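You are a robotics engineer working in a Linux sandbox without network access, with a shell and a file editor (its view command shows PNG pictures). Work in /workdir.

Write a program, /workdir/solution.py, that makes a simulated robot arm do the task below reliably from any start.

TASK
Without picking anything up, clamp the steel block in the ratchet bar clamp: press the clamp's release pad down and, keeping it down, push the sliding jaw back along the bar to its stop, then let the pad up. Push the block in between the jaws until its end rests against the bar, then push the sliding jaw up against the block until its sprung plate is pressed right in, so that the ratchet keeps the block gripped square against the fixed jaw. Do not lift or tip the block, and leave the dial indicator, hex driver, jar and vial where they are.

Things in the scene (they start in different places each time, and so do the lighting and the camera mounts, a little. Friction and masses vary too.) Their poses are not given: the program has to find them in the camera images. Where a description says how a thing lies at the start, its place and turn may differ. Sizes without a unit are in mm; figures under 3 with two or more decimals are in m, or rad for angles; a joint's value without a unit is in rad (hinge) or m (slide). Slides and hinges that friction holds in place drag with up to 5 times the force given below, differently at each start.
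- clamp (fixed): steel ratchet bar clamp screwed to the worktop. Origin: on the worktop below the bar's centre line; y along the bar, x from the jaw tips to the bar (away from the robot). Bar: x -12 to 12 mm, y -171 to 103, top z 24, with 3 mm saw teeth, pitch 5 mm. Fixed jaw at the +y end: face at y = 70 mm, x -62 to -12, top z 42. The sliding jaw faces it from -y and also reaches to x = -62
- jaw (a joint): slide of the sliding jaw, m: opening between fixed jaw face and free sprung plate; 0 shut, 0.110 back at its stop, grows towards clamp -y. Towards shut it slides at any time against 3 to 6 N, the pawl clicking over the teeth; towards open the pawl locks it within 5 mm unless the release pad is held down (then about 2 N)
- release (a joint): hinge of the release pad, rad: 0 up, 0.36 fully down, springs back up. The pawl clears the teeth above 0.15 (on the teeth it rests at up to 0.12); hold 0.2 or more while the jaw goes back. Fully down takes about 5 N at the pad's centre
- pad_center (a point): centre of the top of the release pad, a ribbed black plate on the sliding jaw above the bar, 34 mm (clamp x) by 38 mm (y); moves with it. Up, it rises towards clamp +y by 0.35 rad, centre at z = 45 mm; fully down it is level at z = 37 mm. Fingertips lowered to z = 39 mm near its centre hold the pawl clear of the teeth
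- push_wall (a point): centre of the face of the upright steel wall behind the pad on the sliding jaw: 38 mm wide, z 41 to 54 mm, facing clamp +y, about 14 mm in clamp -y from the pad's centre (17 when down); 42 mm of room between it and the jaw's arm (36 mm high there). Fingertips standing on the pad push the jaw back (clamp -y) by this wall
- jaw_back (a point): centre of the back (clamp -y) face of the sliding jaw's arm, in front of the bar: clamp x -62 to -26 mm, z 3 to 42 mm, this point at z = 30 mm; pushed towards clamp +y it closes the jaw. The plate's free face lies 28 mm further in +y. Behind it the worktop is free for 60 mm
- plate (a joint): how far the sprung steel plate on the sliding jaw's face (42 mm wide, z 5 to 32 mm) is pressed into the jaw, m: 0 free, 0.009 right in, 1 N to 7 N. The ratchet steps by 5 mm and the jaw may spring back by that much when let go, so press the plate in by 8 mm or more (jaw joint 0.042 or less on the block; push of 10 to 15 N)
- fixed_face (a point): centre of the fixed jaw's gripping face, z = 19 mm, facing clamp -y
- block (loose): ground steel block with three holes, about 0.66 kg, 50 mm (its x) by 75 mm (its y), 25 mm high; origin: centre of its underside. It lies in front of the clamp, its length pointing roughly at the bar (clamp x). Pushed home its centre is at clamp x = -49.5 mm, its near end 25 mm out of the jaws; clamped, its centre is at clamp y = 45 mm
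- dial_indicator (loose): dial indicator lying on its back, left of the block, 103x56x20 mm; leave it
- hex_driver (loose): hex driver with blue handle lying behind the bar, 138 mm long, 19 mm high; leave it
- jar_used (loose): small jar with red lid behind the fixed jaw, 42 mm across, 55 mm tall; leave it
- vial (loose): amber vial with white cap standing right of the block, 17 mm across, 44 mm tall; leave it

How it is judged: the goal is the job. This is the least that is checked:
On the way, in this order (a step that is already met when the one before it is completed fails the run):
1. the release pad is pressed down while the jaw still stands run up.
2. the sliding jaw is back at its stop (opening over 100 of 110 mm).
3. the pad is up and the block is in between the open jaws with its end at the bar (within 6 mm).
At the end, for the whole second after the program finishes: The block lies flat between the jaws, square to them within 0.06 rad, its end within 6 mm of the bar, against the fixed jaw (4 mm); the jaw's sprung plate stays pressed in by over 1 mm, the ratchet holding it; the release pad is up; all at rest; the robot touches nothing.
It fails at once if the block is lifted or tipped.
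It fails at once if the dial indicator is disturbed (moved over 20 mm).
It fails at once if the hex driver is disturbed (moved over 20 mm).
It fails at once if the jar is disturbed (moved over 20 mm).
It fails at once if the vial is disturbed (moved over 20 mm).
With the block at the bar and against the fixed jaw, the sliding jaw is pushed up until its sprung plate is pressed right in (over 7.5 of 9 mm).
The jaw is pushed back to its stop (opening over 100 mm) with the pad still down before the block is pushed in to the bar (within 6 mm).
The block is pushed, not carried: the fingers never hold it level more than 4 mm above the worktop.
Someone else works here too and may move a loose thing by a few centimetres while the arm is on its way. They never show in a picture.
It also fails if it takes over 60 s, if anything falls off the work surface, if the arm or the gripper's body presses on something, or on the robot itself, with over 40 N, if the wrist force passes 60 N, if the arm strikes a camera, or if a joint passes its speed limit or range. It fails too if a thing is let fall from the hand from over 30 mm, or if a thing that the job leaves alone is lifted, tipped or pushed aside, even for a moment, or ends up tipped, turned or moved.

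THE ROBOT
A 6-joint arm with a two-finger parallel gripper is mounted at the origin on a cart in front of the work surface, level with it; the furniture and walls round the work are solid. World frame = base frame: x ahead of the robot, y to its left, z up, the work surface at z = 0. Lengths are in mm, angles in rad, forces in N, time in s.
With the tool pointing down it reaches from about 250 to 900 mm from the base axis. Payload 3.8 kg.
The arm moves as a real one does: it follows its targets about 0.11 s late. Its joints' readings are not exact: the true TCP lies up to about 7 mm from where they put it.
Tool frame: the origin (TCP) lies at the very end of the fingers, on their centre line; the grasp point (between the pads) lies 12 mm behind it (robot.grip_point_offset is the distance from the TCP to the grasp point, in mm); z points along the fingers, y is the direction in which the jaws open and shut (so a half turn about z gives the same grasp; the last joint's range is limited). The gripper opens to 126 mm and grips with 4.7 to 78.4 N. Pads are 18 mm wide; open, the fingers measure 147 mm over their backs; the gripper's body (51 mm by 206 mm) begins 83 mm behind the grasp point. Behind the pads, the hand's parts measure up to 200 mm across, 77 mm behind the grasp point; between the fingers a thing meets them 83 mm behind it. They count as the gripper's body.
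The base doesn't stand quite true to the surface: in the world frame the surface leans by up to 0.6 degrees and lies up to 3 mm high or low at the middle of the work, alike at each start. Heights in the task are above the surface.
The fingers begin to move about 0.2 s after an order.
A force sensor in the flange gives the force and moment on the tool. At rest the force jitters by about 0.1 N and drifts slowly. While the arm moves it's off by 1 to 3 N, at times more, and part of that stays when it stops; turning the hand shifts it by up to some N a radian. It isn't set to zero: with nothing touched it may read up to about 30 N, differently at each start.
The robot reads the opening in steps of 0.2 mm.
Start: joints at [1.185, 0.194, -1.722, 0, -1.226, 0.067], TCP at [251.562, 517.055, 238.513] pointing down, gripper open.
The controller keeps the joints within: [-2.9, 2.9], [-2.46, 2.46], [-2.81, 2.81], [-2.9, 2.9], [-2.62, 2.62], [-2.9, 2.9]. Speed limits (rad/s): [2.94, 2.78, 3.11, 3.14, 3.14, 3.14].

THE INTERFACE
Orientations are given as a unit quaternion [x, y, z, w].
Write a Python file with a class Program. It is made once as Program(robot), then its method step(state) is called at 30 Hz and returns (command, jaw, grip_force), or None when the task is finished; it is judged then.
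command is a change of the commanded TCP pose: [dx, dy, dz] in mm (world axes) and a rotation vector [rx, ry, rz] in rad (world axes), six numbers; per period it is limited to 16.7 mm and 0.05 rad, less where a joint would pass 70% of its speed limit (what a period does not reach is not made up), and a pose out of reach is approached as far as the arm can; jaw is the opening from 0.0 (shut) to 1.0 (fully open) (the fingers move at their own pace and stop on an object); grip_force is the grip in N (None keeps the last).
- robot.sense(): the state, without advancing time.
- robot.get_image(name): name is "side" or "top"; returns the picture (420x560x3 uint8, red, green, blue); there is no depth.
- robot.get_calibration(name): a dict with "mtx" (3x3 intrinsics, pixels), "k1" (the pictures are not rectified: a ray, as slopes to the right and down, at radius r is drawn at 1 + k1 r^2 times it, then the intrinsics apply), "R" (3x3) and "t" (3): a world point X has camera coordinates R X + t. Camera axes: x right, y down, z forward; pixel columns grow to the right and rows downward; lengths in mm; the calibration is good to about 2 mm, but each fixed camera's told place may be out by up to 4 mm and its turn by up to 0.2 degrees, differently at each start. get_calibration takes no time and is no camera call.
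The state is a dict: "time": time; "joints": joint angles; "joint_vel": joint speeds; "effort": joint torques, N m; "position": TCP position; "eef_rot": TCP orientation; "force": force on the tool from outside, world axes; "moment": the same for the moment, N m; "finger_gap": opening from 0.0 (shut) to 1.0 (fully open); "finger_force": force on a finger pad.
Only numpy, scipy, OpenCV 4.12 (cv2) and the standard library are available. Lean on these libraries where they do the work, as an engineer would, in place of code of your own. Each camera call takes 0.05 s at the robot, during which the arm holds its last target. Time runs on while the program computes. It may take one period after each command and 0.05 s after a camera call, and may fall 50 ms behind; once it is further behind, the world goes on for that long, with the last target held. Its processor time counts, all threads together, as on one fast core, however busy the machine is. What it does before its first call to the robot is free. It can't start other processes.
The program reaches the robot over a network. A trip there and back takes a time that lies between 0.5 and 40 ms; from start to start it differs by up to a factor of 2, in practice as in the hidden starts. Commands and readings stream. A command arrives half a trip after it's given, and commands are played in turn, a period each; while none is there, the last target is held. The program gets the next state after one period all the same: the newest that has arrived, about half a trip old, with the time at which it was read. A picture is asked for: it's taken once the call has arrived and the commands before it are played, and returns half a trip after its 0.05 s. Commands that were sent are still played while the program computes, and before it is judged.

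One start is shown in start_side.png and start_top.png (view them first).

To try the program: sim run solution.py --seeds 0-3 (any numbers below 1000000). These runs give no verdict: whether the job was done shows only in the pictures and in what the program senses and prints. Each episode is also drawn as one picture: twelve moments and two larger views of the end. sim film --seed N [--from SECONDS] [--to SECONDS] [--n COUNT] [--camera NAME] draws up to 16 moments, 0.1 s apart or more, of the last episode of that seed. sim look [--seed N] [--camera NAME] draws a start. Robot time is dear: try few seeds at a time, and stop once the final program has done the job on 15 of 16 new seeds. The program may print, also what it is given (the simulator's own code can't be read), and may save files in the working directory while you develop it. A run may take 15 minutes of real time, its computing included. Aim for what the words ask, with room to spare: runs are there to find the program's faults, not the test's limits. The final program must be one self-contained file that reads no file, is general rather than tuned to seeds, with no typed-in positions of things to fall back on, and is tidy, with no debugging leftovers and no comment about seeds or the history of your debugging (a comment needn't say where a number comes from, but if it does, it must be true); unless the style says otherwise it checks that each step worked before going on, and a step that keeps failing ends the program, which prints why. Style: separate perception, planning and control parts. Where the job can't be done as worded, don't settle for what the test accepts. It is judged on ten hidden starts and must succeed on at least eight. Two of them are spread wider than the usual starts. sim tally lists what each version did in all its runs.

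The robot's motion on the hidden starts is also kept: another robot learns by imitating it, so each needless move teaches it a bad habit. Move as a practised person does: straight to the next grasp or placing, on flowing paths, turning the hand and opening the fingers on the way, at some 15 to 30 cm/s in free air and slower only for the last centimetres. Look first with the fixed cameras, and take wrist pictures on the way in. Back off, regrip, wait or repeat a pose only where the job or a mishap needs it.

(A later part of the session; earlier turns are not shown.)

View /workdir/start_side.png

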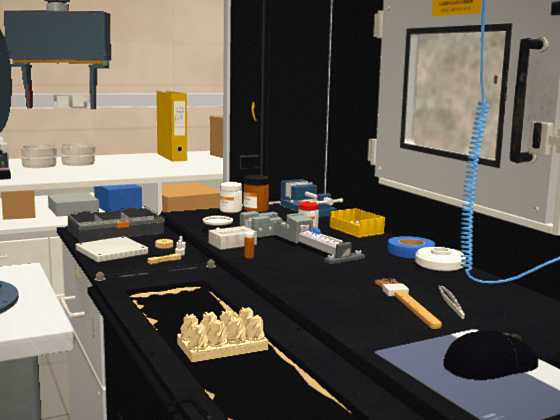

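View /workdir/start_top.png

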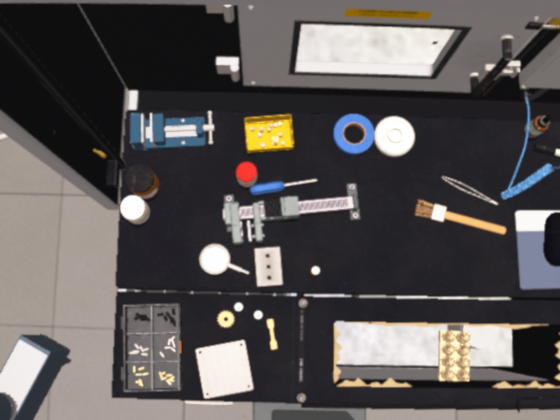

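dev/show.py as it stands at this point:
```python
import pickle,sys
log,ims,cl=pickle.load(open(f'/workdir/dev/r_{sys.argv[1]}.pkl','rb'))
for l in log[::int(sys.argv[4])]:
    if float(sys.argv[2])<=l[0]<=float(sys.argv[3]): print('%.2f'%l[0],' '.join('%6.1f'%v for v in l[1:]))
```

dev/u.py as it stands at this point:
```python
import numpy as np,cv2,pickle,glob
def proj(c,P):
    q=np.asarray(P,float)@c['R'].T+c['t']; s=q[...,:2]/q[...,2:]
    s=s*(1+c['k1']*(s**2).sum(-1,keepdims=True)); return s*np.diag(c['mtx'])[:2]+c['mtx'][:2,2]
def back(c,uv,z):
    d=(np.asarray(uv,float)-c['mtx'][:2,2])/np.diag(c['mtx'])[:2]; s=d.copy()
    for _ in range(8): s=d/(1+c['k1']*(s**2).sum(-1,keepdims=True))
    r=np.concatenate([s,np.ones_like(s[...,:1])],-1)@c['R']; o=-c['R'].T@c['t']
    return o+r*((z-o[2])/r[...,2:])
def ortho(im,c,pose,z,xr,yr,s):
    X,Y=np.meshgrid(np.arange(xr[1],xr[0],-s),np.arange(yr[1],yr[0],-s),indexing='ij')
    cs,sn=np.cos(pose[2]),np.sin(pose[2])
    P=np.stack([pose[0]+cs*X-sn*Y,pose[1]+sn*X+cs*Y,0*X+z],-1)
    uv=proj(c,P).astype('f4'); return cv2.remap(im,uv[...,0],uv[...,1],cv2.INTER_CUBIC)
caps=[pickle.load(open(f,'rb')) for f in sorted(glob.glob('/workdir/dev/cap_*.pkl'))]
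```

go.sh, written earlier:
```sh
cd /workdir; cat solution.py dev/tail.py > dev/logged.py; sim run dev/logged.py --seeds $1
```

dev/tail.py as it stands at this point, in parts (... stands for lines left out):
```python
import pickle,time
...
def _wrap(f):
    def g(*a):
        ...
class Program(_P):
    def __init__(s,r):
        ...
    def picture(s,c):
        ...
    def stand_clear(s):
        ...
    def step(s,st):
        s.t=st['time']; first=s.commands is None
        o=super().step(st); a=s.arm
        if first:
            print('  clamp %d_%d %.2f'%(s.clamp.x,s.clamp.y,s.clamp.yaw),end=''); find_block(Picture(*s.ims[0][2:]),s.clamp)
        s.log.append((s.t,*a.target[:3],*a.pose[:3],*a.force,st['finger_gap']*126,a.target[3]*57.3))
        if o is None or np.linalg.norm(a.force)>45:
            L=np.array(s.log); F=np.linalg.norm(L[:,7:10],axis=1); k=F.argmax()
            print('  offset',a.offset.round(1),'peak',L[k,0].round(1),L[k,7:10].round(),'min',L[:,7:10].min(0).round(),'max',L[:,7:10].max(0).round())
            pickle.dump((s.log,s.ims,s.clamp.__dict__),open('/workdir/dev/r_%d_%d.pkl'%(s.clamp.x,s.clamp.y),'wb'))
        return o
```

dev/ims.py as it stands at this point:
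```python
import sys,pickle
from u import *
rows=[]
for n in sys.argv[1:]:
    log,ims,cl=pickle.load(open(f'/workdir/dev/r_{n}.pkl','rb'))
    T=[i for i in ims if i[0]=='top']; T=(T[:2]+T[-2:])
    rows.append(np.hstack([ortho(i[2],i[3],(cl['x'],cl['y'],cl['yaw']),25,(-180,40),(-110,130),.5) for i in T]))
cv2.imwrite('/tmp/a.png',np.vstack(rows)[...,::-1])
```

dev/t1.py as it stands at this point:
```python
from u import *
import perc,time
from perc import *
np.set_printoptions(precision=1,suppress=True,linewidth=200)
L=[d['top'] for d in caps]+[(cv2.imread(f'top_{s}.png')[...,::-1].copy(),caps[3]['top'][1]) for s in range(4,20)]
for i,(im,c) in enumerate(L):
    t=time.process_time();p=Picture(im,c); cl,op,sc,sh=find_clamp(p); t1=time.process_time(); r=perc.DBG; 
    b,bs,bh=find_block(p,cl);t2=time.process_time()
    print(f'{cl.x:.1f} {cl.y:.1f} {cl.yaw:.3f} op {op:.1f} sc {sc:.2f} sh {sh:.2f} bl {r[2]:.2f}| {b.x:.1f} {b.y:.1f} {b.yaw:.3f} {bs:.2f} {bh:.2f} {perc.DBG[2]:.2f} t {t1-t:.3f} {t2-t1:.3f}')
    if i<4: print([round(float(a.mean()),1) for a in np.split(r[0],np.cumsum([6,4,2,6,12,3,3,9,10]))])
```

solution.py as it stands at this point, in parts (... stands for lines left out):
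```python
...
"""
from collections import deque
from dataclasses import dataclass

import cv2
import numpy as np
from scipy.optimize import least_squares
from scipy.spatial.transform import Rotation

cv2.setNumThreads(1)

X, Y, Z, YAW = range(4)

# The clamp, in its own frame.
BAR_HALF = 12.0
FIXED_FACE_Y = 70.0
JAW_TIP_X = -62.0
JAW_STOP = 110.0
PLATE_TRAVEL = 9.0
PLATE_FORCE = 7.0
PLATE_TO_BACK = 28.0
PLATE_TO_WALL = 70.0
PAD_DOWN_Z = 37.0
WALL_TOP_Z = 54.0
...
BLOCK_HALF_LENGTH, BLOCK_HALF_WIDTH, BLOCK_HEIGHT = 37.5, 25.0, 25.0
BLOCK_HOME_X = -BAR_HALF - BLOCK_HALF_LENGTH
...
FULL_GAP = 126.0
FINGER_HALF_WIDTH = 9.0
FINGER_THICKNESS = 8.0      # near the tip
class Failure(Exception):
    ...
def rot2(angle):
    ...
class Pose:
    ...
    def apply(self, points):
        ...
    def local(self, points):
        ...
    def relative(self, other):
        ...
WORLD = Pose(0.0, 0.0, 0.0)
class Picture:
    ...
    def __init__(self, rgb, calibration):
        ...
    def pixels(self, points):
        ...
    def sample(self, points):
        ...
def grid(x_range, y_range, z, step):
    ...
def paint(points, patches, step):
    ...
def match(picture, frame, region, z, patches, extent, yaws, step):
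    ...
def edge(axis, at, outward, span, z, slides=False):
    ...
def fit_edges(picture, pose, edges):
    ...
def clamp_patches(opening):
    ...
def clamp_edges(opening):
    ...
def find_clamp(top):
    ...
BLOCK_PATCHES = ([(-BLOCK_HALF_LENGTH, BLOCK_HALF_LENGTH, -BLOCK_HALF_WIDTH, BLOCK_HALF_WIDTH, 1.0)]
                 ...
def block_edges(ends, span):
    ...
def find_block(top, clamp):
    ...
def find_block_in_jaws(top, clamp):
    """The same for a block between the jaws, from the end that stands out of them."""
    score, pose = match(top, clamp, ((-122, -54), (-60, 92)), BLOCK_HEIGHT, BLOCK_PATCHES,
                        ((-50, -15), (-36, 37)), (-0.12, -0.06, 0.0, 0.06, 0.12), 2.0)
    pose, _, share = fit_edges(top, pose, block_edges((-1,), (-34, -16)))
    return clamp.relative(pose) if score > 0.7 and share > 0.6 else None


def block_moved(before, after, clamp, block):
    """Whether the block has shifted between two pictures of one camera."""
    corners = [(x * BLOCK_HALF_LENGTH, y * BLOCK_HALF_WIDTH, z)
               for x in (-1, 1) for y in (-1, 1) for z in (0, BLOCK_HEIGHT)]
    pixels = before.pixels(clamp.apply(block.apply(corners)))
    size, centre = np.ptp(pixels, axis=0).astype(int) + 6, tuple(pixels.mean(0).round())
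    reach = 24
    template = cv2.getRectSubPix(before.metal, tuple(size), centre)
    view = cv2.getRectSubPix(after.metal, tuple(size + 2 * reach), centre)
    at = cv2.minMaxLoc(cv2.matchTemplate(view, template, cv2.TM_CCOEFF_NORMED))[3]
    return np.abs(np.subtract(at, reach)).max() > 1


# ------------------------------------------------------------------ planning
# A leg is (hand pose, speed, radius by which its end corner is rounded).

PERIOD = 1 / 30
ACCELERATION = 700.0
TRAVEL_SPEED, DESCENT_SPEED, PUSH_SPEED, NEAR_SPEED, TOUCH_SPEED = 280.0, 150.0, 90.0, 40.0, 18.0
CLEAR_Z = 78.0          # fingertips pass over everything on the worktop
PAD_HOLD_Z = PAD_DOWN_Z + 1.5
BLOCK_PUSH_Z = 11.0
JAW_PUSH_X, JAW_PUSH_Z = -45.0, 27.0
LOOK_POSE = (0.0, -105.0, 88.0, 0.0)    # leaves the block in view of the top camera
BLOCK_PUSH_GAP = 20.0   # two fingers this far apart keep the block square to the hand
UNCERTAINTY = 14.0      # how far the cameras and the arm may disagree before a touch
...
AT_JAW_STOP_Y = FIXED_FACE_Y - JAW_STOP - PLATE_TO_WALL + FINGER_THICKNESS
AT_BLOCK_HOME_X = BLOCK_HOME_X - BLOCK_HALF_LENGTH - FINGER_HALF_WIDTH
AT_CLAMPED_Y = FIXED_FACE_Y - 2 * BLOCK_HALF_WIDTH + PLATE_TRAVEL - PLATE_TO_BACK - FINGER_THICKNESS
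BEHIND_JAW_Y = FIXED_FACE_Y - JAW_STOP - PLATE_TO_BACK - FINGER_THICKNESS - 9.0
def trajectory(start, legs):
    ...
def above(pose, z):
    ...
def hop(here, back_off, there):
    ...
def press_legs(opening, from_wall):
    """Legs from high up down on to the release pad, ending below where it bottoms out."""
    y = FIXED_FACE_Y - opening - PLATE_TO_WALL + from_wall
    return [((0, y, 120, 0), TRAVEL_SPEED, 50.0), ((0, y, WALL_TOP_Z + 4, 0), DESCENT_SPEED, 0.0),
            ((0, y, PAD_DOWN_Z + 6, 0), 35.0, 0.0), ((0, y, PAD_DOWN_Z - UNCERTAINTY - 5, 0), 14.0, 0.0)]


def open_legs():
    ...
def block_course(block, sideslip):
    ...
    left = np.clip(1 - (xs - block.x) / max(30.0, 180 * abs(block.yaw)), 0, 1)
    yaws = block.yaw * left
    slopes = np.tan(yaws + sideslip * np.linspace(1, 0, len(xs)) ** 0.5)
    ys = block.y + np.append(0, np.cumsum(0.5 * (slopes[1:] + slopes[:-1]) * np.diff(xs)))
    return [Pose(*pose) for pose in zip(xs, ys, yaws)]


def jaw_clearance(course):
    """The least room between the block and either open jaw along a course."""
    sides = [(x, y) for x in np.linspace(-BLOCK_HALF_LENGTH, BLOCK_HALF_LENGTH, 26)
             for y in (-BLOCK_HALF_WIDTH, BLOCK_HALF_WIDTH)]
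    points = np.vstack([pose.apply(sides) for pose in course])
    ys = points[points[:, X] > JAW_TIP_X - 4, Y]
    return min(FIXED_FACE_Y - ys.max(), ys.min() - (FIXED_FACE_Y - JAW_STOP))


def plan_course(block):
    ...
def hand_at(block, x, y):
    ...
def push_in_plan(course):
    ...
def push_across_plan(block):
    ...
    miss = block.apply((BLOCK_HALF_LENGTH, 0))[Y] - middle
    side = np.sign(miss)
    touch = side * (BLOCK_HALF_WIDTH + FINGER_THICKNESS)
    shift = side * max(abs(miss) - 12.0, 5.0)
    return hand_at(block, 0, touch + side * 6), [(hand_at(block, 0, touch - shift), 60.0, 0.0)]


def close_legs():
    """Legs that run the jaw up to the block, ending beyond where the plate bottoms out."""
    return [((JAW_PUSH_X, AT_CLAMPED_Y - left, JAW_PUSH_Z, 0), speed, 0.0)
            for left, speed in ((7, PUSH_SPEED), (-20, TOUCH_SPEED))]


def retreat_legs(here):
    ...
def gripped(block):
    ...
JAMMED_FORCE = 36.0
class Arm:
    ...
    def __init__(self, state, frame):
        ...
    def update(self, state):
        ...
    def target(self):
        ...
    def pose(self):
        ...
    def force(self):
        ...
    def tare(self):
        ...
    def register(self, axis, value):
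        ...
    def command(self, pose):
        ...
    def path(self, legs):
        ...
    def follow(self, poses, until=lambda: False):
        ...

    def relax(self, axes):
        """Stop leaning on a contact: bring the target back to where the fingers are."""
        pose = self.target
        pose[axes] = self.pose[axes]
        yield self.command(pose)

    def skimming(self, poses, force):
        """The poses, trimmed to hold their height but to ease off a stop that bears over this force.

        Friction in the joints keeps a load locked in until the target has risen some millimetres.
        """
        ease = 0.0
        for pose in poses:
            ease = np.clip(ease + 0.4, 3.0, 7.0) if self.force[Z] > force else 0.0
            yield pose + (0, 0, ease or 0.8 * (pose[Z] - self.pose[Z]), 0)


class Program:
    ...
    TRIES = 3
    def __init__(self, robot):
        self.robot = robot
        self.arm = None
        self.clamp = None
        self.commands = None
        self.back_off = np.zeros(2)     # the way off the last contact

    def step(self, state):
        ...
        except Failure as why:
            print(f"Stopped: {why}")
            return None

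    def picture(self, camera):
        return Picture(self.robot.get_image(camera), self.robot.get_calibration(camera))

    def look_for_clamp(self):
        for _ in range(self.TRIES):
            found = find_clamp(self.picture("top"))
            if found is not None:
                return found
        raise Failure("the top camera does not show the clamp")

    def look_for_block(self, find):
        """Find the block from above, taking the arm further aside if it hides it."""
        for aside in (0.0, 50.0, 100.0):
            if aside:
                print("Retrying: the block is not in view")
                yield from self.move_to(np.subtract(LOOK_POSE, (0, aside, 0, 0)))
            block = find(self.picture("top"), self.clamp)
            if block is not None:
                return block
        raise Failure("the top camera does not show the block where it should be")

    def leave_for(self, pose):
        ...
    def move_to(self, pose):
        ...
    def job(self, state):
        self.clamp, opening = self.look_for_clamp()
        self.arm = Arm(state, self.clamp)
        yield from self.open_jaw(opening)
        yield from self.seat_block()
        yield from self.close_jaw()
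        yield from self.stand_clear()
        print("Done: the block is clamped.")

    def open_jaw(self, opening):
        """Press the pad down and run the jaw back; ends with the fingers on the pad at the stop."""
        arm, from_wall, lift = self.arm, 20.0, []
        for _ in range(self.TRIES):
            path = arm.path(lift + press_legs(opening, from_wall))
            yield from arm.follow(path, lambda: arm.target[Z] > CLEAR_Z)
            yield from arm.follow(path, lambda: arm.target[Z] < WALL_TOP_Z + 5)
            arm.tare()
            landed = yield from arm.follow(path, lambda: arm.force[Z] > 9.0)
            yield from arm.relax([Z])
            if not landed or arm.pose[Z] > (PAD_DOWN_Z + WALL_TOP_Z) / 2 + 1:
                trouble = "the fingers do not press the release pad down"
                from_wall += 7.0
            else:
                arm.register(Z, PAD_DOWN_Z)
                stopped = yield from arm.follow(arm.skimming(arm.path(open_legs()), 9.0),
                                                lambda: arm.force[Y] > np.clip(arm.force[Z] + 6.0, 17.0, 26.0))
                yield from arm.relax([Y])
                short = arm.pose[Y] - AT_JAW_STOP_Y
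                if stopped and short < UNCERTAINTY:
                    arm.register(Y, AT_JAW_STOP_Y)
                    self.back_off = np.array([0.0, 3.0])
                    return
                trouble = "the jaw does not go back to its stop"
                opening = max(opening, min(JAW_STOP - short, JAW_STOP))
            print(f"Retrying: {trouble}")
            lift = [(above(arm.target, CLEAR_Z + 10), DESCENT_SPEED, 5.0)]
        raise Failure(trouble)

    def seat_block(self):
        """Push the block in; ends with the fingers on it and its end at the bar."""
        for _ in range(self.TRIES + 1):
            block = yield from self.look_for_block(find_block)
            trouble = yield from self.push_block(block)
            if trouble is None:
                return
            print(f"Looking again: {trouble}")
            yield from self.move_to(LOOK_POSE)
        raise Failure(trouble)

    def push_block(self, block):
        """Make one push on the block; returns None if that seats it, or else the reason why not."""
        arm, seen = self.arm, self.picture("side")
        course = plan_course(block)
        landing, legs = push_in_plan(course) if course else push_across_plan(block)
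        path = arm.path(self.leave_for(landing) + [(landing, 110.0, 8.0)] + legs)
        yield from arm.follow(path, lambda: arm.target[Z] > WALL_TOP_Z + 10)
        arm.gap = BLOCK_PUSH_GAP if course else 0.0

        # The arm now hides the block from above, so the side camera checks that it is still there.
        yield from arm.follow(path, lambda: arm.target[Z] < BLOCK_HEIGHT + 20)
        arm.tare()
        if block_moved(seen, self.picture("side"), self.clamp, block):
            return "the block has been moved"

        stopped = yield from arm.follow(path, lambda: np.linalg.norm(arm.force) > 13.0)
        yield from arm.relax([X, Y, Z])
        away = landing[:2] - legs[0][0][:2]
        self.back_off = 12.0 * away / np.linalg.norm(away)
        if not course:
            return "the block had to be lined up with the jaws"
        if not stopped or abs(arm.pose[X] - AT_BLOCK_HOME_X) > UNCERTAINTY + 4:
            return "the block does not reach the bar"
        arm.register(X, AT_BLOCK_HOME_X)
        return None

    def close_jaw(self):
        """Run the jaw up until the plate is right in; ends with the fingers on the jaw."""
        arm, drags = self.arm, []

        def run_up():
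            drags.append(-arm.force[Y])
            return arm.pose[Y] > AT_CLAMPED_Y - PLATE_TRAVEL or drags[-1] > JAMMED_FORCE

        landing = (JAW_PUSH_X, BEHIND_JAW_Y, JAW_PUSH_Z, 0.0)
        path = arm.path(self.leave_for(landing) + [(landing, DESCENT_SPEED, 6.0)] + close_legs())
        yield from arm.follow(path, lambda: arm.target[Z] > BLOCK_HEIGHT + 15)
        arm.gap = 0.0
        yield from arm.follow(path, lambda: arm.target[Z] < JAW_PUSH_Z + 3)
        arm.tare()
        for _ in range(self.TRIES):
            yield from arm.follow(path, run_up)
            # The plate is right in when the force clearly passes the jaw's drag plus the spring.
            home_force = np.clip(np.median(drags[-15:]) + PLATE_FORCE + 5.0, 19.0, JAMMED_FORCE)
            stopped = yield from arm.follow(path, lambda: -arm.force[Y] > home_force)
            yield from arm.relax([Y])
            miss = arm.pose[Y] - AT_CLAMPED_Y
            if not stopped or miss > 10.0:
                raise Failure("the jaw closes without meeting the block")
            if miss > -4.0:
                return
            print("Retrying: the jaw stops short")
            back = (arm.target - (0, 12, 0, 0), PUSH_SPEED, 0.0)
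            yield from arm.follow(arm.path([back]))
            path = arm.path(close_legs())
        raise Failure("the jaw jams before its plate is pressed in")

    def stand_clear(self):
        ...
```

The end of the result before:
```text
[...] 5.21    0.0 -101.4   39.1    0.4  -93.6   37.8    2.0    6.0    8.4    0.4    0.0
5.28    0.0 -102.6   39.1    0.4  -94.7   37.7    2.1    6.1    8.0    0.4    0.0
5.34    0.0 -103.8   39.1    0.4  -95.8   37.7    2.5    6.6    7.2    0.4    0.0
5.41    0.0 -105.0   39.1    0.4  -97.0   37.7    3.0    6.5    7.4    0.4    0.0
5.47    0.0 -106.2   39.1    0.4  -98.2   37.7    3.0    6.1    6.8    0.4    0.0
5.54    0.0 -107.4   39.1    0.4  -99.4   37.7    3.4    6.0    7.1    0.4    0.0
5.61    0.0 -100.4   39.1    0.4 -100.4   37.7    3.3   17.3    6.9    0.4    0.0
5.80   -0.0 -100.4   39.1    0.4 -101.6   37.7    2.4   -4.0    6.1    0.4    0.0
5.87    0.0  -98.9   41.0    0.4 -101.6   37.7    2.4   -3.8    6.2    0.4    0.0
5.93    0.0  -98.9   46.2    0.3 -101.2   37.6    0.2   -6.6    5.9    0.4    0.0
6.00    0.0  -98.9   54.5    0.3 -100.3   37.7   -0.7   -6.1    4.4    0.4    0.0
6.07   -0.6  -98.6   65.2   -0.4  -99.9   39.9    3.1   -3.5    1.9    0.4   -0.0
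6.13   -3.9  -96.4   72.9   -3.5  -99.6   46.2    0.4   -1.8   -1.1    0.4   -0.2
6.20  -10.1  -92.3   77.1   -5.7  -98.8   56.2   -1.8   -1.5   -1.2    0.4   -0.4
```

```bash
cd /workdir; python3 - <<'E'
s=open('solution.py').read()
def rep(a,b):
    global s
    assert s.count(a)==1,a
    s=s.replace(a,b)
rep("def skimming(self, poses, force):","def skimming(self, poses, height, force):")
rep("The poses, trimmed to hold their height but to ease off a stop that bears over this force.","The poses, held at a height, easing up off a stop that bears with more than this force.")
rep('''np.clip(ease + 0.4, 3.0, 7.0) if''','''np.clip(ease + 0.4, 2.5, 6.0) if''')
rep("yield pose + (0, 0, ease or 0.8 * (pose[Z] - self.pose[Z]), 0)","yield above(pose, height + (ease or height - self.pose[Z]))")
rep('''                stopped = yield from arm.follow(arm.skimming(arm.path(open_legs()), 9.0),
                                                lambda: arm.force[Y] > np.clip(arm.force[Z] + 6.0, 17.0, 26.0))
''','''                path = arm.skimming(arm.path(open_legs()), PAD_HOLD_Z, 10.0)
                # Rubbing on the pad must not be taken for the stop, so the limit rises with the load.
                stopped = yield from arm.follow(
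                    path, lambda: arm.force[Y] > np.clip(arm.force[Z] + 6.0, 17.0, 26.0))
''')
open('solution.py','w').write(s)
E
sh dev/go.sh 7;  python3 dev/show.py 616_212 3.2 6.0 2
```

```text
seed 7: ran (14.75 s, 0.08 s of it while the program computed)
  peaks (forces smoothed over 0.04 s; joint_speed as a share of its limit): {'wrist_N': 25.92, 'joint_speed': 0.17}
  printed:
      clamp 616_212 0.03   find_block -120.9 22.5 0.098;   find_block -121.0 22.5 0.100;   block_moved False;  close miss 0.3;   find_block_in_jaws -49.8 45.5 0.010;Done: the block is clamped.
      offset [4.1 1.7 1.2] peak 4.1 [-2.  4. 26.] min [-17. -25.  -7.] max [ 9. 24. 26.]
seed 7 drawn, picture: /workdir/pics/film_18_7.png
1 run
3.21    0.0    7.0   38.3    1.2    7.4   42.0    0.0    1.7    3.8    0.4    0.0
3.27    0.0    7.0   37.4    1.2    7.4   41.1    0.0    1.8    4.1    0.4    0.0
3.34    0.0    7.0   36.5    1.2    7.4   40.2   -0.0    2.8    4.3    0.4    0.0
3.41    0.0    7.0   35.5    1.1    7.4   39.3   -0.3    3.0    5.1    0.4    0.0
3.48    0.0    7.0   38.4    1.2    7.5   38.4   -1.2    4.3   12.2    0.4    0.0
3.54    0.0    5.5   41.4    1.2    7.5   36.9   -2.7    4.5   23.2    0.4    0.0
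3.61    0.0    0.8   42.2    1.2    7.5   36.9   -2.9    4.1   22.7    0.4    0.0
3.67    0.0   -5.2   43.0    1.2    7.5   37.2   -2.2    3.3   11.8    0.4    0.0
3.74    0.0  -11.2   39.3    1.0    6.5   37.7    0.1    4.4    5.2    0.4    0.0
3.81    0.0  -17.2   39.4    0.1    2.5   37.6    0.5    5.3    7.0    0.4    0.0
3.88   -0.0  -23.2   41.4   -0.2   -3.2   37.0    4.5    5.9   24.0    0.4    0.0
3.94    0.0  -29.2   42.2   -0.1   -9.3   37.2    2.4    4.4   14.4    0.4    0.0
4.01   -0.0  -35.2   39.4   -0.7  -15.6   37.6    2.5    5.4    6.6    0.4    0.0
4.08    0.0  -41.2   39.6   -1.3  -21.9   37.4    1.3    6.9    7.8    0.4    0.0
4.14   -0.0  -47.2   41.4   -1.3  -28.0   37.0   -2.0    3.9   26.1    0.4    0.0
4.21    0.0  -53.2   42.2   -1.3  -33.9   37.2   -1.4    4.4   15.1    0.4    0.0
4.28   -0.0  -59.2   39.5   -1.3  -39.9   37.5    2.1    5.0    7.4    0.4    0.0
4.34    0.0  -65.2   39.5   -1.3  -45.9   37.5    1.2    5.4    7.8    0.4    0.0
4.41   -0.0  -71.2   41.4   -1.3  -51.9   37.0   -0.7    4.7   24.9    0.4    0.0
4.47    0.0  -77.2   42.2   -1.2  -57.9   37.1   -0.5    5.7   15.8    0.4    0.0
4.54   -0.0  -82.8   39.5   -1.3  -63.9   37.5    0.9    5.7    8.1    0.4    0.0
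4.61    0.0  -86.0   39.5   -1.3  -69.9   37.5    0.3    5.9    7.8    0.4    0.0
4.67   -0.0  -88.6   41.4   -1.3  -75.5   36.9   -1.4    4.5   24.8    0.4    0.0
4.74   -0.0  -91.3   42.2   -1.2  -79.8   37.1   -3.2    4.6   17.6    0.4    0.0
4.81    0.0  -94.0   39.6   -1.2  -83.0   37.4    0.3    5.4    8.9    0.4    0.0
4.88    0.0  -96.5   39.2   -1.3  -85.6   37.8    1.3    5.0    6.6    0.4    0.0
4.94   -0.0  -97.8   39.7   -1.3  -88.1   37.3   -0.3    4.7    9.0    0.4    0.0
5.01    0.0  -99.0   41.4   -1.3  -90.5   37.0   -1.4    5.1   20.9    0.4    0.0
5.08   -0.0 -100.2   42.2   -1.1  -92.3   37.0   -4.9    5.2   20.3    0.4    0.0
5.14    0.0 -101.4   39.7   -1.2  -93.7   37.3   -2.6    4.8    9.5    0.4    0.0
5.21   -0.0 -102.6   39.4   -1.2  -94.9   37.6   -0.0    4.9    7.1    0.4    0.0
5.28    0.0 -103.8   39.6   -1.3  -96.0   37.4    0.6    4.7    8.2    0.4    0.0
5.34   -0.0 -105.0   41.0   -1.2  -97.2   37.2   -0.2    4.3   11.0    0.4    0.0
5.41    0.0 -106.2   41.8   -1.2  -98.4   37.1   -1.2    4.8   15.2    0.4    0.0
5.47   -0.0 -107.4   42.6   -1.2  -99.4   37.1   -4.2   14.5   14.2    0.4    0.0
5.54    0.0 -108.6   39.5   -1.1 -100.3   37.5   -1.4   16.4    2.9    0.4    0.0
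5.61    0.0 -101.6   39.5   -1.1 -102.0   37.5    3.4   23.8   -6.3    0.4    0.0
5.81   -0.0  -99.3   40.0   -1.2 -101.6   37.5    1.9   -3.9    6.3    0.4    0.0
5.88    0.0  -99.0   43.6   -1.2 -101.6   37.5    1.9   -4.0    6.4    0.4    0.0
5.94    0.0  -99.0   50.4   -1.3 -101.0   37.4    0.3   -6.6    5.6    0.4    0.0
```

```bash
cd /workdir; python3 - <<'E'
s=open('solution.py').read()
i=s.index("        ease = 0.0\n"); j=s.index("class Program")
s=s[:i]+'''        trim = 2.0
        for pose in poses:
            error = height - self.pose[Z]
            trim = np.clip(trim + 0.05 * error + (0.1 if self.force[Z] > force else 0.0), -3.0, 5.0)
            yield above(pose, height + trim + error)


'''+s[j:]
s=s.replace("Friction in the joints keeps a load locked in until the target has risen some millimetres.","After a press, friction in the joints holds the arm some millimetres below its target.")
open('solution.py','w').write(s)
t=open('dev/tail.py').read()
t=t.replace("            print('  offset'","            m=(L[:,1]==0)|(abs(L[:,1])<1e-6); m&=(L[:,3]<48)&(L[:,2]<L[m,2][0]-20)&(L[:,0]<8); print('  slide z %.1f..%.1f'%(L[m,6].min(),L[m,6].max()),end='')\n            print('  offset'")
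open('dev/tail.py','w').write(t)
E
sh dev/go.sh 7;  python3 dev/show.py 616_212 3.4 6.0 2
```

```text
seed 7: ran (14.72 s, 0.08 s of it while the program computed)
  peaks (forces smoothed over 0.04 s; joint_speed as a share of its limit): {'wrist_N': 25.17, 'joint_speed': 0.17}
  printed:
      clamp 616_212 0.03   find_block -120.9 22.5 0.098;   find_block -121.0 22.5 0.100;   block_moved False;  close miss 0.3;   find_block_in_jaws -49.8 45.4 0.010;Done: the block is clamped.
      slide z 37.7..38.3  offset [4.1 1.6 1.2] peak 12.3 [ -1. -24.   9.] min [-18. -24.  -8.] max [ 9. 23. 23.]
seed 7 drawn, picture: /workdir/pics/film_19_7.png
1 run
3.41    0.0    7.0   35.5    1.1    7.4   39.3   -0.3    3.0    5.1    0.4    0.0
3.48    0.0    7.0   38.4    1.2    7.5   38.4   -1.2    4.3   12.2    0.4    0.0
3.54    0.0    5.5   42.4    1.2    7.5   36.9   -2.7    4.5   23.2    0.4    0.0
3.61    0.0    0.8   42.8    1.2    7.5   36.9   -2.7    4.2   22.1    0.4    0.0
3.67    0.0   -5.2   42.5    1.2    7.4   37.4   -1.8    2.5    5.9    0.4    0.0
3.74    0.0  -11.2   42.0    0.9    6.4   38.0   -0.0    4.1    4.7    0.4    0.0
3.81    0.0  -17.2   42.0    0.2    2.4   38.0   -0.0    4.6    5.8    0.4    0.0
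3.88   -0.0  -23.2   42.5   -0.6   -3.3   37.7    2.7   10.5    6.6    0.4    0.0
3.94    0.0  -29.2   42.4   -0.8   -9.5   37.8    7.0    4.1    3.4    0.4    0.0
4.01   -0.0  -35.2   42.2   -0.8  -15.8   38.0    6.5    5.6    1.0    0.4    0.0
4.08    0.0  -41.2   42.3   -0.8  -21.9   38.0    6.2    5.6    1.1    0.4    0.0
4.14   -0.0  -47.2   42.4   -0.8  -28.0   38.0    4.9    4.1    3.6    0.4    0.0
4.21    0.0  -53.2   42.4   -0.8  -34.0   38.0    5.4    4.3    1.6    0.4    0.0
4.28   -0.0  -59.2   42.4   -0.8  -39.9   38.0    6.6    5.0    1.3    0.4    0.0
4.34    0.0  -65.2   42.5   -0.8  -45.9   38.0    6.2    5.3    0.7    0.4    0.0
4.41   -0.0  -71.2   42.5   -0.8  -52.0   38.0    6.5    4.7    0.7    0.4    0.0
4.47    0.0  -77.2   42.6   -0.8  -57.9   38.0    7.2    5.6   -0.3    0.4    0.0
4.54   -0.0  -82.8   42.6   -0.8  -64.0   38.0    6.4    5.5    0.1    0.4    0.0
4.61    0.0  -86.0   42.6   -0.8  -70.0   38.0    5.8    5.9   -0.1    0.4    0.0
4.67   -0.0  -88.6   42.6   -0.8  -75.6   38.1    6.2    4.5   -0.0    0.4    0.0
4.74   -0.0  -91.3   42.6   -0.8  -79.9   38.1    6.5    4.6   -0.1    0.4    0.0
4.81    0.0  -94.0   42.7   -0.8  -83.0   38.1    6.0    5.4    0.5    0.4    0.0
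4.88    0.0  -96.5   42.7   -0.8  -85.6   38.1    5.7    5.0    0.0    0.4    0.0
4.94   -0.0  -97.8   42.7   -0.8  -88.1   38.1    5.9    5.0    0.0    0.4    0.0
5.01    0.0  -99.0   42.8   -0.8  -90.5   38.1    6.3    5.0   -0.2    0.4    0.0
5.08   -0.0 -100.2   42.8   -0.8  -92.4   38.1    6.6    5.3   -0.5    0.4    0.0
5.14    0.0 -101.4   42.8   -0.8  -93.8   38.2    6.6    4.8   -1.1    0.4    0.0
5.21   -0.0 -102.6   42.8   -0.8  -94.9   38.2    6.7    4.8   -1.0    0.4    0.0
5.28    0.0 -103.8   42.8   -0.8  -96.1   38.2    6.7    4.6   -1.1    0.4    0.0
5.34   -0.0 -105.0   42.8   -0.8  -97.2   38.2    7.0    4.4   -1.2    0.4    0.0
5.41    0.0 -106.2   42.8   -0.8  -98.4   38.3    7.4    4.8   -1.1    0.4    0.0
5.47   -0.0 -107.4   42.8   -0.8  -99.6   38.3    7.0    5.2   -1.4    0.4    0.0
5.54    0.0 -100.4   42.9   -0.8 -100.4   38.2    3.1   23.3   -1.0    0.4    0.0
5.74    0.0 -100.5   42.9   -0.8 -101.7   38.3    5.0   -1.5    4.1    0.4    0.0
5.81    0.0  -99.0   44.8   -0.8 -101.7   38.3    4.9   -1.5    4.0    0.4    0.0
5.88    0.0  -99.0   50.0   -1.0 -101.4   38.2    2.4   -4.5    4.7    0.4    0.0
5.94    0.0  -99.0   58.3   -1.4 -100.7   38.6    1.5   -4.5    2.3    0.4    0.0
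```

```bash
cd /workdir/dev; cat > diff.py <<'E'
import sys,pickle,os
from u import *
rows=[]
fs=sorted(glob.glob('r_*.pkl'),key=os.path.getmtime)[-int(sys.argv[1]):]
for f in fs:
    log,ims,cl=pickle.load(open(f,'rb'))
    T=[i for i in ims if i[0]=='top']
    a,b=[ortho(i[2],i[3],(cl['x'],cl['y'],cl['yaw']),25,(-200,130),(-150,190),.9) for i in (T[0],T[-1])]
    o=b.copy(); o[...,0]=a[...,1]; o[...,2]=b[...,1]; cv2.putText(o,f,(0,20),0,.6,(255,255,0)); rows.append(o)
while len(rows)%4: rows.append(0*o)
cv2.imwrite('/tmp/a.png',np.vstack([np.hstack(rows[i:i+4]) for i in range(0,len(rows),4)])[...,::-1])
E
python3 diff.py 9
```

View /tmp/a.png

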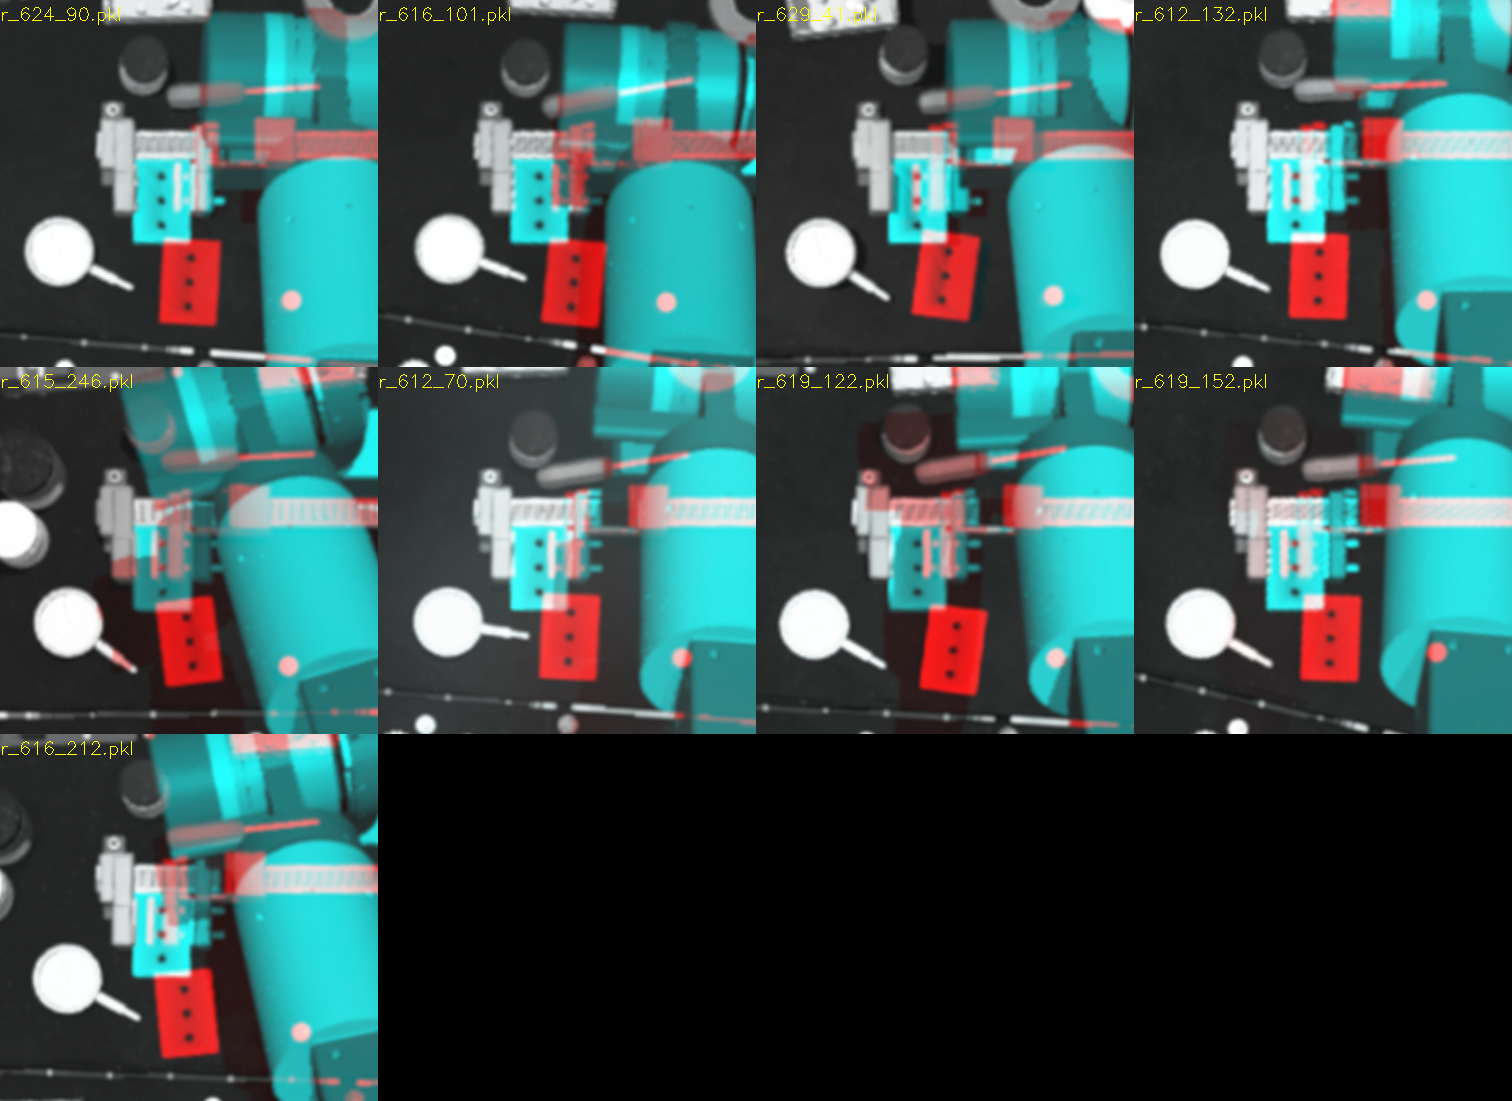

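```bash
cd /workdir; python3 - <<'E'
s=open('solution.py').read()
def rep(a,b):
    global s
    assert s.count(a)==1,a
    s=s.replace(a,b)
def between(a,b,new):
    global s
    i=s.index(a); j=s.index(b,i) if b else len(s)
    s=s[:i]+new+s[j:]
rep("from scipy.spatial.transform","from scipy.spatial import cKDTree\nfrom scipy.spatial.transform")
rep("def block_moved(",'''def find_clutter(top, clamp, block):
    """Points, in the clamp's frame, on the other things that stand in front of the jaws."""
    step = 2.0
    cells = grid((-170, JAW_TIP_X - 6), (-140, 170), BLOCK_HEIGHT, step)
    view = top.sample(clamp.apply(cells))
    beyond_block = (np.abs(block.local(cells[..., :2])) - (BLOCK_HALF_LENGTH, BLOCK_HALF_WIDTH)).max(-1)
    bright = view > 0.5 * (np.median(view) + np.median(view[beyond_block < 0]))
    mask = (bright & (beyond_block > 4)).astype(np.uint8)
    for outline in cv2.findContours(mask, cv2.RETR_EXTERNAL, cv2.CHAIN_APPROX_NONE)[0]:
        if min(cv2.minAreaRect(outline)[1]) * step < 10:     # a glint or a seam
            cv2.drawContours(mask, [outline], -1, 0, cv2.FILLED)
    return cells[mask > 0][:, :2]


def block_moved(''')
between("def jaw_clearance","def close_legs",'''def outline(half_length, half_width):
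    """Points round a rectangle."""
    along = np.linspace(-1, 1, 26)
    unit = [(a, side) for a in along for side in (-1, 1)] + [(side, a) for a in along for side in (-1, 1)]
    return np.array(unit) * (half_length, half_width)


BLOCK_OUTLINE = outline(BLOCK_HALF_LENGTH, BLOCK_HALF_WIDTH)


def room(points, clutter):
    """The least distance from points to the clutter."""
    return cKDTree(clutter).query(points)[0].min() if len(clutter) else np.inf


def jaw_clearance(points):
    """The least room between points and either open jaw."""
    ys = points[points[:, X] > JAW_TIP_X - 4, Y]
    return min(FIXED_FACE_Y - ys.max(), ys.min() - (FIXED_FACE_Y - JAW_STOP))


def hand_at(block, x, y):
    """The hand pose for pushing the block, at a point of the block's frame."""
    return np.array([*block.apply((x, y)), BLOCK_PUSH_Z, block.yaw])


@dataclass
class Push:
    """One push on the block: where the fingers come down, how far apart, and their legs from there."""
    landing: np.ndarray
    gap: float
    legs: list
    seats: bool


def plan_push_in(block, clutter):
    """The straightest push from behind that passes between the jaws up to the bar, or None."""
    options = []
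    for sideslip in (0, 0.08, -0.08, 0.16, -0.16, 0.24, -0.24):
        course = block_course(block, sideslip)
        swept = np.vstack([pose.apply(BLOCK_OUTLINE) for pose in course])
        to_jaws, to_clutter = jaw_clearance(swept), room(swept, clutter)
        if to_jaws > 4.0 and to_clutter > 2.0:
            options.append((min(to_jaws, 10.0) + min(to_clutter, 6.0), course))
    if not options:
        return None
    course = max(options, key=lambda option: option[0])[1]
    behind = -BLOCK_HALF_LENGTH - FINGER_HALF_WIDTH
    legs = [(hand_at(block, behind, 0), 50.0, 2.0)]
    legs += [(hand_at(pose, behind, 0), PUSH_SPEED, 2.0) for pose in course[1:]]
    legs += [((AT_BLOCK_HOME_X - left, course[-1].y, BLOCK_PUSH_Z, 0), speed, 0.0)
             for left, speed in ((2, NEAR_SPEED), (-2 * UNCERTAINTY, TOUCH_SPEED))]
    return Push(hand_at(block, behind - UNCERTAINTY, 0), BLOCK_PUSH_GAP, legs, True)


def plan_push_across(block, clutter):
    """A push from the side that brings the block in front of the open jaws, or None."""
    miss = block.apply((BLOCK_HALF_LENGTH, 0))[Y] - (FIXED_FACE_Y - JAW_STOP / 2)
    side = np.sign(miss)
    touch = side * (BLOCK_HALF_WIDTH + FINGER_THICKNESS)
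    shift = side * max(abs(miss) - 12.0, 5.0)
    fingers = outline(FINGER_HALF_WIDTH + 5, FINGER_THICKNESS + 2)
    swept = np.vstack([BLOCK_OUTLINE - (0, y) for y in np.linspace(0, shift, 8)])
    for x in (0.0, 8.0, -8.0, 16.0):
        if room(block.apply(np.vstack([swept, fingers + (x, touch + side * 7)])), clutter) > 2.0:
            legs = [(hand_at(block, x, touch - shift), 50.0, 0.0)]
            return Push(hand_at(block, x, touch + side * 7), 0.0, legs, False)
    return None


''')
between("    def look_for_clamp","    def look_for_block",'''    def survey(self):
        """Find the clamp and the things in front of it; returns the jaw's opening."""
        for _ in range(self.TRIES):
            top = self.picture("top")
            self.clamp, opening = find_clamp(top) or (None, None)
            block = self.clamp and find_block(top, self.clamp)
            if block:
                self.clutter = find_clutter(top, self.clamp, block)
                return opening
        raise Failure(f"the top camera does not show the {'block' if self.clamp else 'clamp'}")

''')
rep("self.clamp, opening = self.look_for_clamp()","opening = self.survey()")
rep("        self.commands = None\n","        self.clutter = None\n        self.commands = None\n")
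between("        course = plan_course(block)","        # The arm now hides",'''        push = plan_push_in(block, self.clutter) or plan_push_across(block, self.clutter)
        if push is None:
            raise Failure("the block cannot be pushed without touching something else")
        path = arm.path(self.leave_for(push.landing) + [(push.landing, 110.0, 8.0)] + push.legs)
        yield from arm.follow(path, lambda: arm.target[Z] > WALL_TOP_Z + 10)
        arm.gap = push.gap

''')
rep("away = landing[:2] - legs[0][0][:2]","away = push.landing[:2] - push.legs[0][0][:2]")
rep("        if not course:\n","        if not push.seats:\n")
rep("    for outline in cv2.findContours","    for contour in cv2.findContours")
rep("minAreaRect(outline)","minAreaRect(contour)")
rep("[outline], -1","[contour], -1")
open('solution.py','w').write(s)
E
cd dev; cat > t2.py <<'E'
import sys; sys.path.insert(0,'/workdir')
from u import caps,glob,pickle
from solution import *
import time
L=[pickle.load(open(f,'rb'))[1][0][2:] for f in glob.glob('r_*.pkl')]+[(cv2.imread(f'top_{s}.png')[...,::-1].copy(),caps[3]['top'][1]) for s in range(9,20)]
rng=np.random.default_rng(0); cnt={}
o=[]
for im,c in L:
    p=Picture(im,c); cl,op=find_clamp(p); b=find_block(p,cl); k=find_clutter(p,cl,b)
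    t=time.process_time(); ps=plan_push_in(b,k); t=time.process_time()-t
    print(len(k),'room %.1f'%room(b.apply(BLOCK_OUTLINE),k),ps is not None,'y %.1f->%.1f'%(b.y,ps.legs[-1][0][1]),'%.3f'%t)
    v=np.zeros((110,320),'u1'); v[(-60-k[:,0]).astype(int).clip(0,109),(170-k[:,1]).astype(int).clip(0,319)]=255; o.append(cv2.dilate(v,None))
    for _ in range(30):
        a=rng.uniform(0,6.28); r=rng.uniform(20,40); m=Pose(b.x+r*np.cos(a),b.y+r*np.sin(a),b.yaw+rng.uniform(-.15,.15))
        pts=m.apply(BLOCK_OUTLINE)
        if room(pts,k)<4 or pts[:,0].max()>-66: continue
        r='in' if plan_push_in(m,k) else 'across' if plan_push_across(m,k) else 'none'; cnt[r]=cnt.get(r,0)+1
        if r=='none': print('   none',round(m.x),round(m.y),round(m.yaw,2))
print(cnt)
cv2.imwrite('/tmp/a.png',np.vstack([np.hstack(o[i:i+4]) for i in range(0,20,4)]))
E
OMP_NUM_THREADS=1 python3 t2.py
```

View /tmp/a.png

```text
910 room 28.8 True y 13.3->12.7 0.011
882 room 27.1 True y 19.5->18.6 0.010
897 room 12.9 True y 18.1->17.4 0.007
892 room 25.6 True y 20.2->22.1 0.010
869 room 19.0 True y 14.0->12.4 0.008
   none -132 -25 -0.08
   none -140 -17 -0.22
907 room 33.8 True y 12.8->10.7 0.010
   none -133 -23 -0.08
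   none -118 -23 -0.21
880 room 24.2 True y 19.5->17.5 0.011
897 room 20.6 True y 24.0->23.5 0.012
824 room 18.4 True y 22.5->24.0 0.009
878 room 23.0 True y 22.7->24.6 0.011
840 room 39.9 True y 11.8->13.5 0.010
   none -122 45 0.12
   none -125 46 0.04
813 room 17.7 True y 23.6->21.9 0.009
777 room 33.3 True y 9.6->7.8 0.008
   none -109 -14 -0.25
   none -118 -14 -0.24
   none -131 -23 -0.15
   none -131 -27 -0.06
   none -132 -27 -0.04
   none -111 -17 -0.24
855 room 22.0 True y 24.7->22.4 0.007
860 room 32.0 True y 16.0->17.0 0.009
892 room 34.7 True y 8.3->7.6 0.011
   none -131 -27 -0.02
877 room 36.2 True y 5.3->6.8 0.008
   none -130 -32 -0.02
   none -131 -25 0.11
884 room 17.3 True y 13.5->14.0 0.008
808 room 7.0 True y 21.7->22.3 0.008
862 room 24.4 True y 18.7->18.7 0.009
{'in': 242, 'across': 15, 'none': 15}
```

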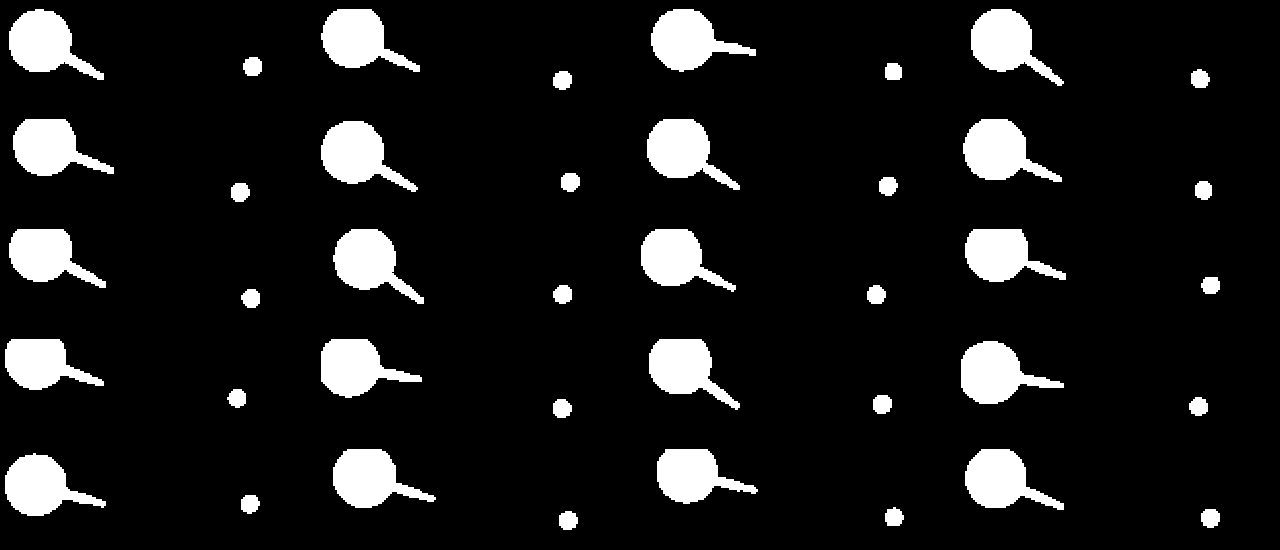

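```bash
cd /workdir; sed -i 's/for x in (0.0, 8.0, -8.0, 16.0):/for x in (0.0, 8.0, -8.0, 16.0, 24.0):/' solution.py; (cd dev; python3 t2.py | tail -1)
cat > dev/fault.py <<'E'

_Q=Program; _press=press_legs; _n=[0]
def press_legs(o,w):
    _n[0]+=1; return _press(o,w-(14 if _n[0]==1 else 7))
class Program(_Q):
    done=False; stale=None
    def picture(s,c):
        if c=='side' and s.stale: p,s.stale=s.stale,None; return p
        return super().picture(c)
    def push_block(s,b):
        if not s.done:
            s.done=True; seen=s.picture('side'); a=s.arm; L=hand_at(b,8,39)
            yield from a.follow(a.path(s.leave_for(L)+[(L,100,5),(hand_at(b,8,33-35),40,0)]))
            s.back_off=np.array([0,12.]); yield from s.move_to(LOOK_POSE); s.stale=seen
        return (yield from super().push_block(b))
E
cat solution.py dev/tail.py dev/fault.py > dev/faulty.py; sim run dev/faulty.py --seeds 5
```

```text
{'in': 242, 'across': 21, 'none': 9}
seed 5: ran (15.62 s, 0.12 s of it while the program computed)
  peaks (forces smoothed over 0.04 s; joint_speed as a share of its limit): {'wrist_N': 41.7, 'joint_speed': 0.21}
  printed:
       find_block -123.9 12.8 -0.134;  clamp 619_122 0.05   find_block -123.9 12.8 -0.134;Retrying: the fingers do not press the release pad down
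       find_block -124.0 12.9 -0.134;   block_moved True;Looking again: the block has been moved
       find_block -127.8 -22.6 -0.133;Stopped: the block cannot be pushed without touching something else
      slide z 37.7..38.8  offset [0.  1.5 1. ] peak 3.2 [-11.  -2.  41.] min [-11.  -4.  -3.] max [ 9. 24. 41.]
seed 5 drawn, picture: /workdir/pics/film_20_5.png
1 run
```

```bash
cd /workdir; python3 - <<'E'
s=open('solution.py').read()
def rep(a,b):
    global s
    assert s.count(a)==1,a
    s=s.replace(a,b)
def between(a,b,new):
    global s
    i=s.index(a); j=s.index(b,i) if b else len(s)
    s=s[:i]+new+s[j:]
between("@dataclass\nclass Push","def plan_push_in","")
rep('''    """The straightest push from behind that passes between the jaws up to the bar, or None."""''',
'''    """The straightest push from behind that passes between the jaws, or None if none does.

    Returns where the fingers come down, and their legs from there to beyond the bar.
    """''')
rep("    return Push(hand_at(block, behind - UNCERTAINTY, 0), BLOCK_PUSH_GAP, legs, True)","    return hand_at(block, behind - UNCERTAINTY), legs")
rep("hand_at(block, behind, 0)","hand_at(block, behind)")
rep("hand_at(pose, behind, 0)","hand_at(pose, behind)")
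between("def hand_at","def plan_push_in",'''def hand_at(block, x, z=BLOCK_PUSH_Z):
    """The hand pose, square to the block, at a point along its centre line."""
    return np.array([*block.apply((x, 0)), z, block.yaw])


''')
between("def plan_push_across","def close_legs",'''def plan_line_up(block, clutter):
    """The shortest shift (x, y) of the block after which it can be pushed in, or None."""
    miss = block.apply((BLOCK_HALF_LENGTH, 0))[Y] - (FIXED_FACE_Y - JAW_STOP / 2)
    points = block.apply(BLOCK_OUTLINE)
    shift = np.array([min(0.0, JAW_TIP_X - 6 - points[:, X].max()), np.clip(miss, -8.0, 8.0) - miss])
    swept = np.vstack([points + part for part in np.linspace((0, 0), shift, 8)])
    return shift if room(swept, clutter) > 2.0 else None


''')
rep("The shortest shift (x, y) of the block after which it can be pushed in, or None.","The shift (x, y) that brings the block before the open jaws, or None if its way is not free.")
between("def outline(","def room(",'''BLOCK_OUTLINE = np.array([point for along in np.linspace(-1, 1, 26) for side in (-1, 1)
                          for point in ((along, side), (side, along))]) * (BLOCK_HALF_LENGTH, BLOCK_HALF_WIDTH)


''')
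between("    def seat_block","    def close_jaw",'''    def seat_block(self):
        """Push the block in; ends with the fingers on it and its end at the bar."""
        for _ in range(self.TRIES + 1):
            block = yield from self.look_for_block(find_block)
            plan = plan_push_in(block, self.clutter)
            trouble = yield from (self.push_in(block, *plan) if plan else self.line_up(block))
            if trouble is None:
                return
            print(f"Looking again: {trouble}")
            yield from self.move_to(LOOK_POSE)
        raise Failure(trouble)

    def approach(self, block, landing, legs, gap):
        """Start down towards the block; returns the rest of the path, or None if the block has moved."""
        arm, seen = self.arm, self.picture("side")
        path = arm.path(self.leave_for(landing) + [(landing, 110.0, 8.0)] + legs)
        yield from arm.follow(path, lambda: arm.target[Z] > WALL_TOP_Z + 10)
        arm.gap = gap
        yield from arm.follow(path, lambda: arm.target[Z] < BLOCK_HEIGHT + 20)
        arm.tare()
        # The arm now hides the block from above, so the side camera checks that it is still there.
        return None if block_moved(seen, self.picture("side"), self.clamp, block) else path

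    def push_in(self, block, landing, legs):
        """Push the block from behind; returns None if that seats it, or else the reason why not."""
        arm = self.arm
        path = yield from self.approach(block, landing, legs, BLOCK_PUSH_GAP)
        if path is None:
            return "the block has been moved"
        stopped = yield from arm.follow(path, lambda: np.linalg.norm(arm.force) > 13.0)
        yield from arm.relax([X, Y, Z])
        self.back_off = rot2(arm.target[YAW]) @ (-12.0, 0.0)
        if not stopped or abs(arm.pose[X] - AT_BLOCK_HOME_X) > UNCERTAINTY + 4:
            return "the block does not reach the bar"
        arm.register(X, AT_BLOCK_HOME_X)
        return None

    def line_up(self, block):
        """Slide a stray block before the jaws, fingertips on its top; returns why it is not seated yet."""
        arm, shift = self.arm, plan_line_up(block, self.clutter)
        if shift is None:
            raise Failure("the block cannot be pushed without touching something else")
        path = yield from self.approach(block, hand_at(block, 0, BLOCK_HEIGHT + 6),
                                        [(hand_at(block, 0, BLOCK_HEIGHT - 10), PRESS_SPEED, 0.0)], 0.0)
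        if path is None or not (yield from arm.follow(path, lambda: arm.force[Z] > 6.0)):
            return "the block has been moved"
        yield from arm.relax([Z])
        path = arm.path([(arm.target + (*shift, 0, 0), NEAR_SPEED, 0.0)])
        yield from arm.follow(arm.skimming(path, arm.pose[Z] - 1.0, 14.0),
                              lambda: np.linalg.norm(arm.force) > JAMMED_FORCE + 6)
        return "the block had to be lined up with the jaws"

''')
rep("TRAVEL_SPEED, DESCENT_SPEED, PUSH_SPEED, NEAR_SPEED, TOUCH_SPEED = 280.0, 150.0, 90.0, 40.0, 18.0",
    "TRAVEL_SPEED, DESCENT_SPEED, PUSH_SPEED = 280.0, 150.0, 90.0\nNEAR_SPEED, TOUCH_SPEED, PRESS_SPEED = 40.0, 18.0, 14.0     # closing in on a hard stop")
rep("- 5, 0), 14.0, 0.0)]","- 5, 0), PRESS_SPEED, 0.0)]")
open('solution.py','w').write(s)
E
cat > dev/fault.py <<'E'

_Q=Program
class Program(_Q):
    done=False
    def look_for_block(s,f):
        if not s.done:
            s.done=True; b=yield from super().look_for_block(f); a=s.arm; L=np.array([*b.apply((8,39)),11,b.yaw]); E=np.array([*b.apply((8,-2)),11,b.yaw])
            yield from a.follow(a.path(s.leave_for(L)+[(L,100,5),(E,40,0)]))
            s.back_off=np.array([0,12.]); yield from s.move_to(LOOK_POSE)
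        return (yield from super().look_for_block(f))
E
cat solution.py dev/tail.py dev/fault.py > dev/faulty.py; sim run dev/faulty.py --seeds 5; python3 dev/show.py 619_122 11.5 15 2
```

```text
seed 5: stopped at 11.63 s: the force at the wrist passed 60 N (11.63 s, 0.08 s of it while the program computed)
  peaks (forces smoothed over 0.04 s; joint_speed as a share of its limit): {'wrist_N': 64.17, 'joint_speed': 0.21}
  printed:
       find_block -123.9 12.8 -0.134;  clamp 619_122 0.05   find_block -123.9 12.8 -0.134;   find_block -124.0 12.9 -0.134;   find_block -127.8 -22.4 -0.137;   block_moved False;  slide z 37.7..38.2  offset [0.  1.5 1. ] peak 11.6 [-15.  -4.  73.] min [-15.  -5.  -3.] max [10. 23. 73.]
seed 5 drawn, picture: /workdir/pics/film_21_5.png
1 run
11.53 -127.8  -22.4   21.4 -127.3  -22.6   26.4    0.0   -1.4   -0.7    0.4   -7.8
11.60 -127.8  -22.4   23.8 -127.9  -22.6   23.8  -14.8   -4.0   73.2    0.4   -7.8
```

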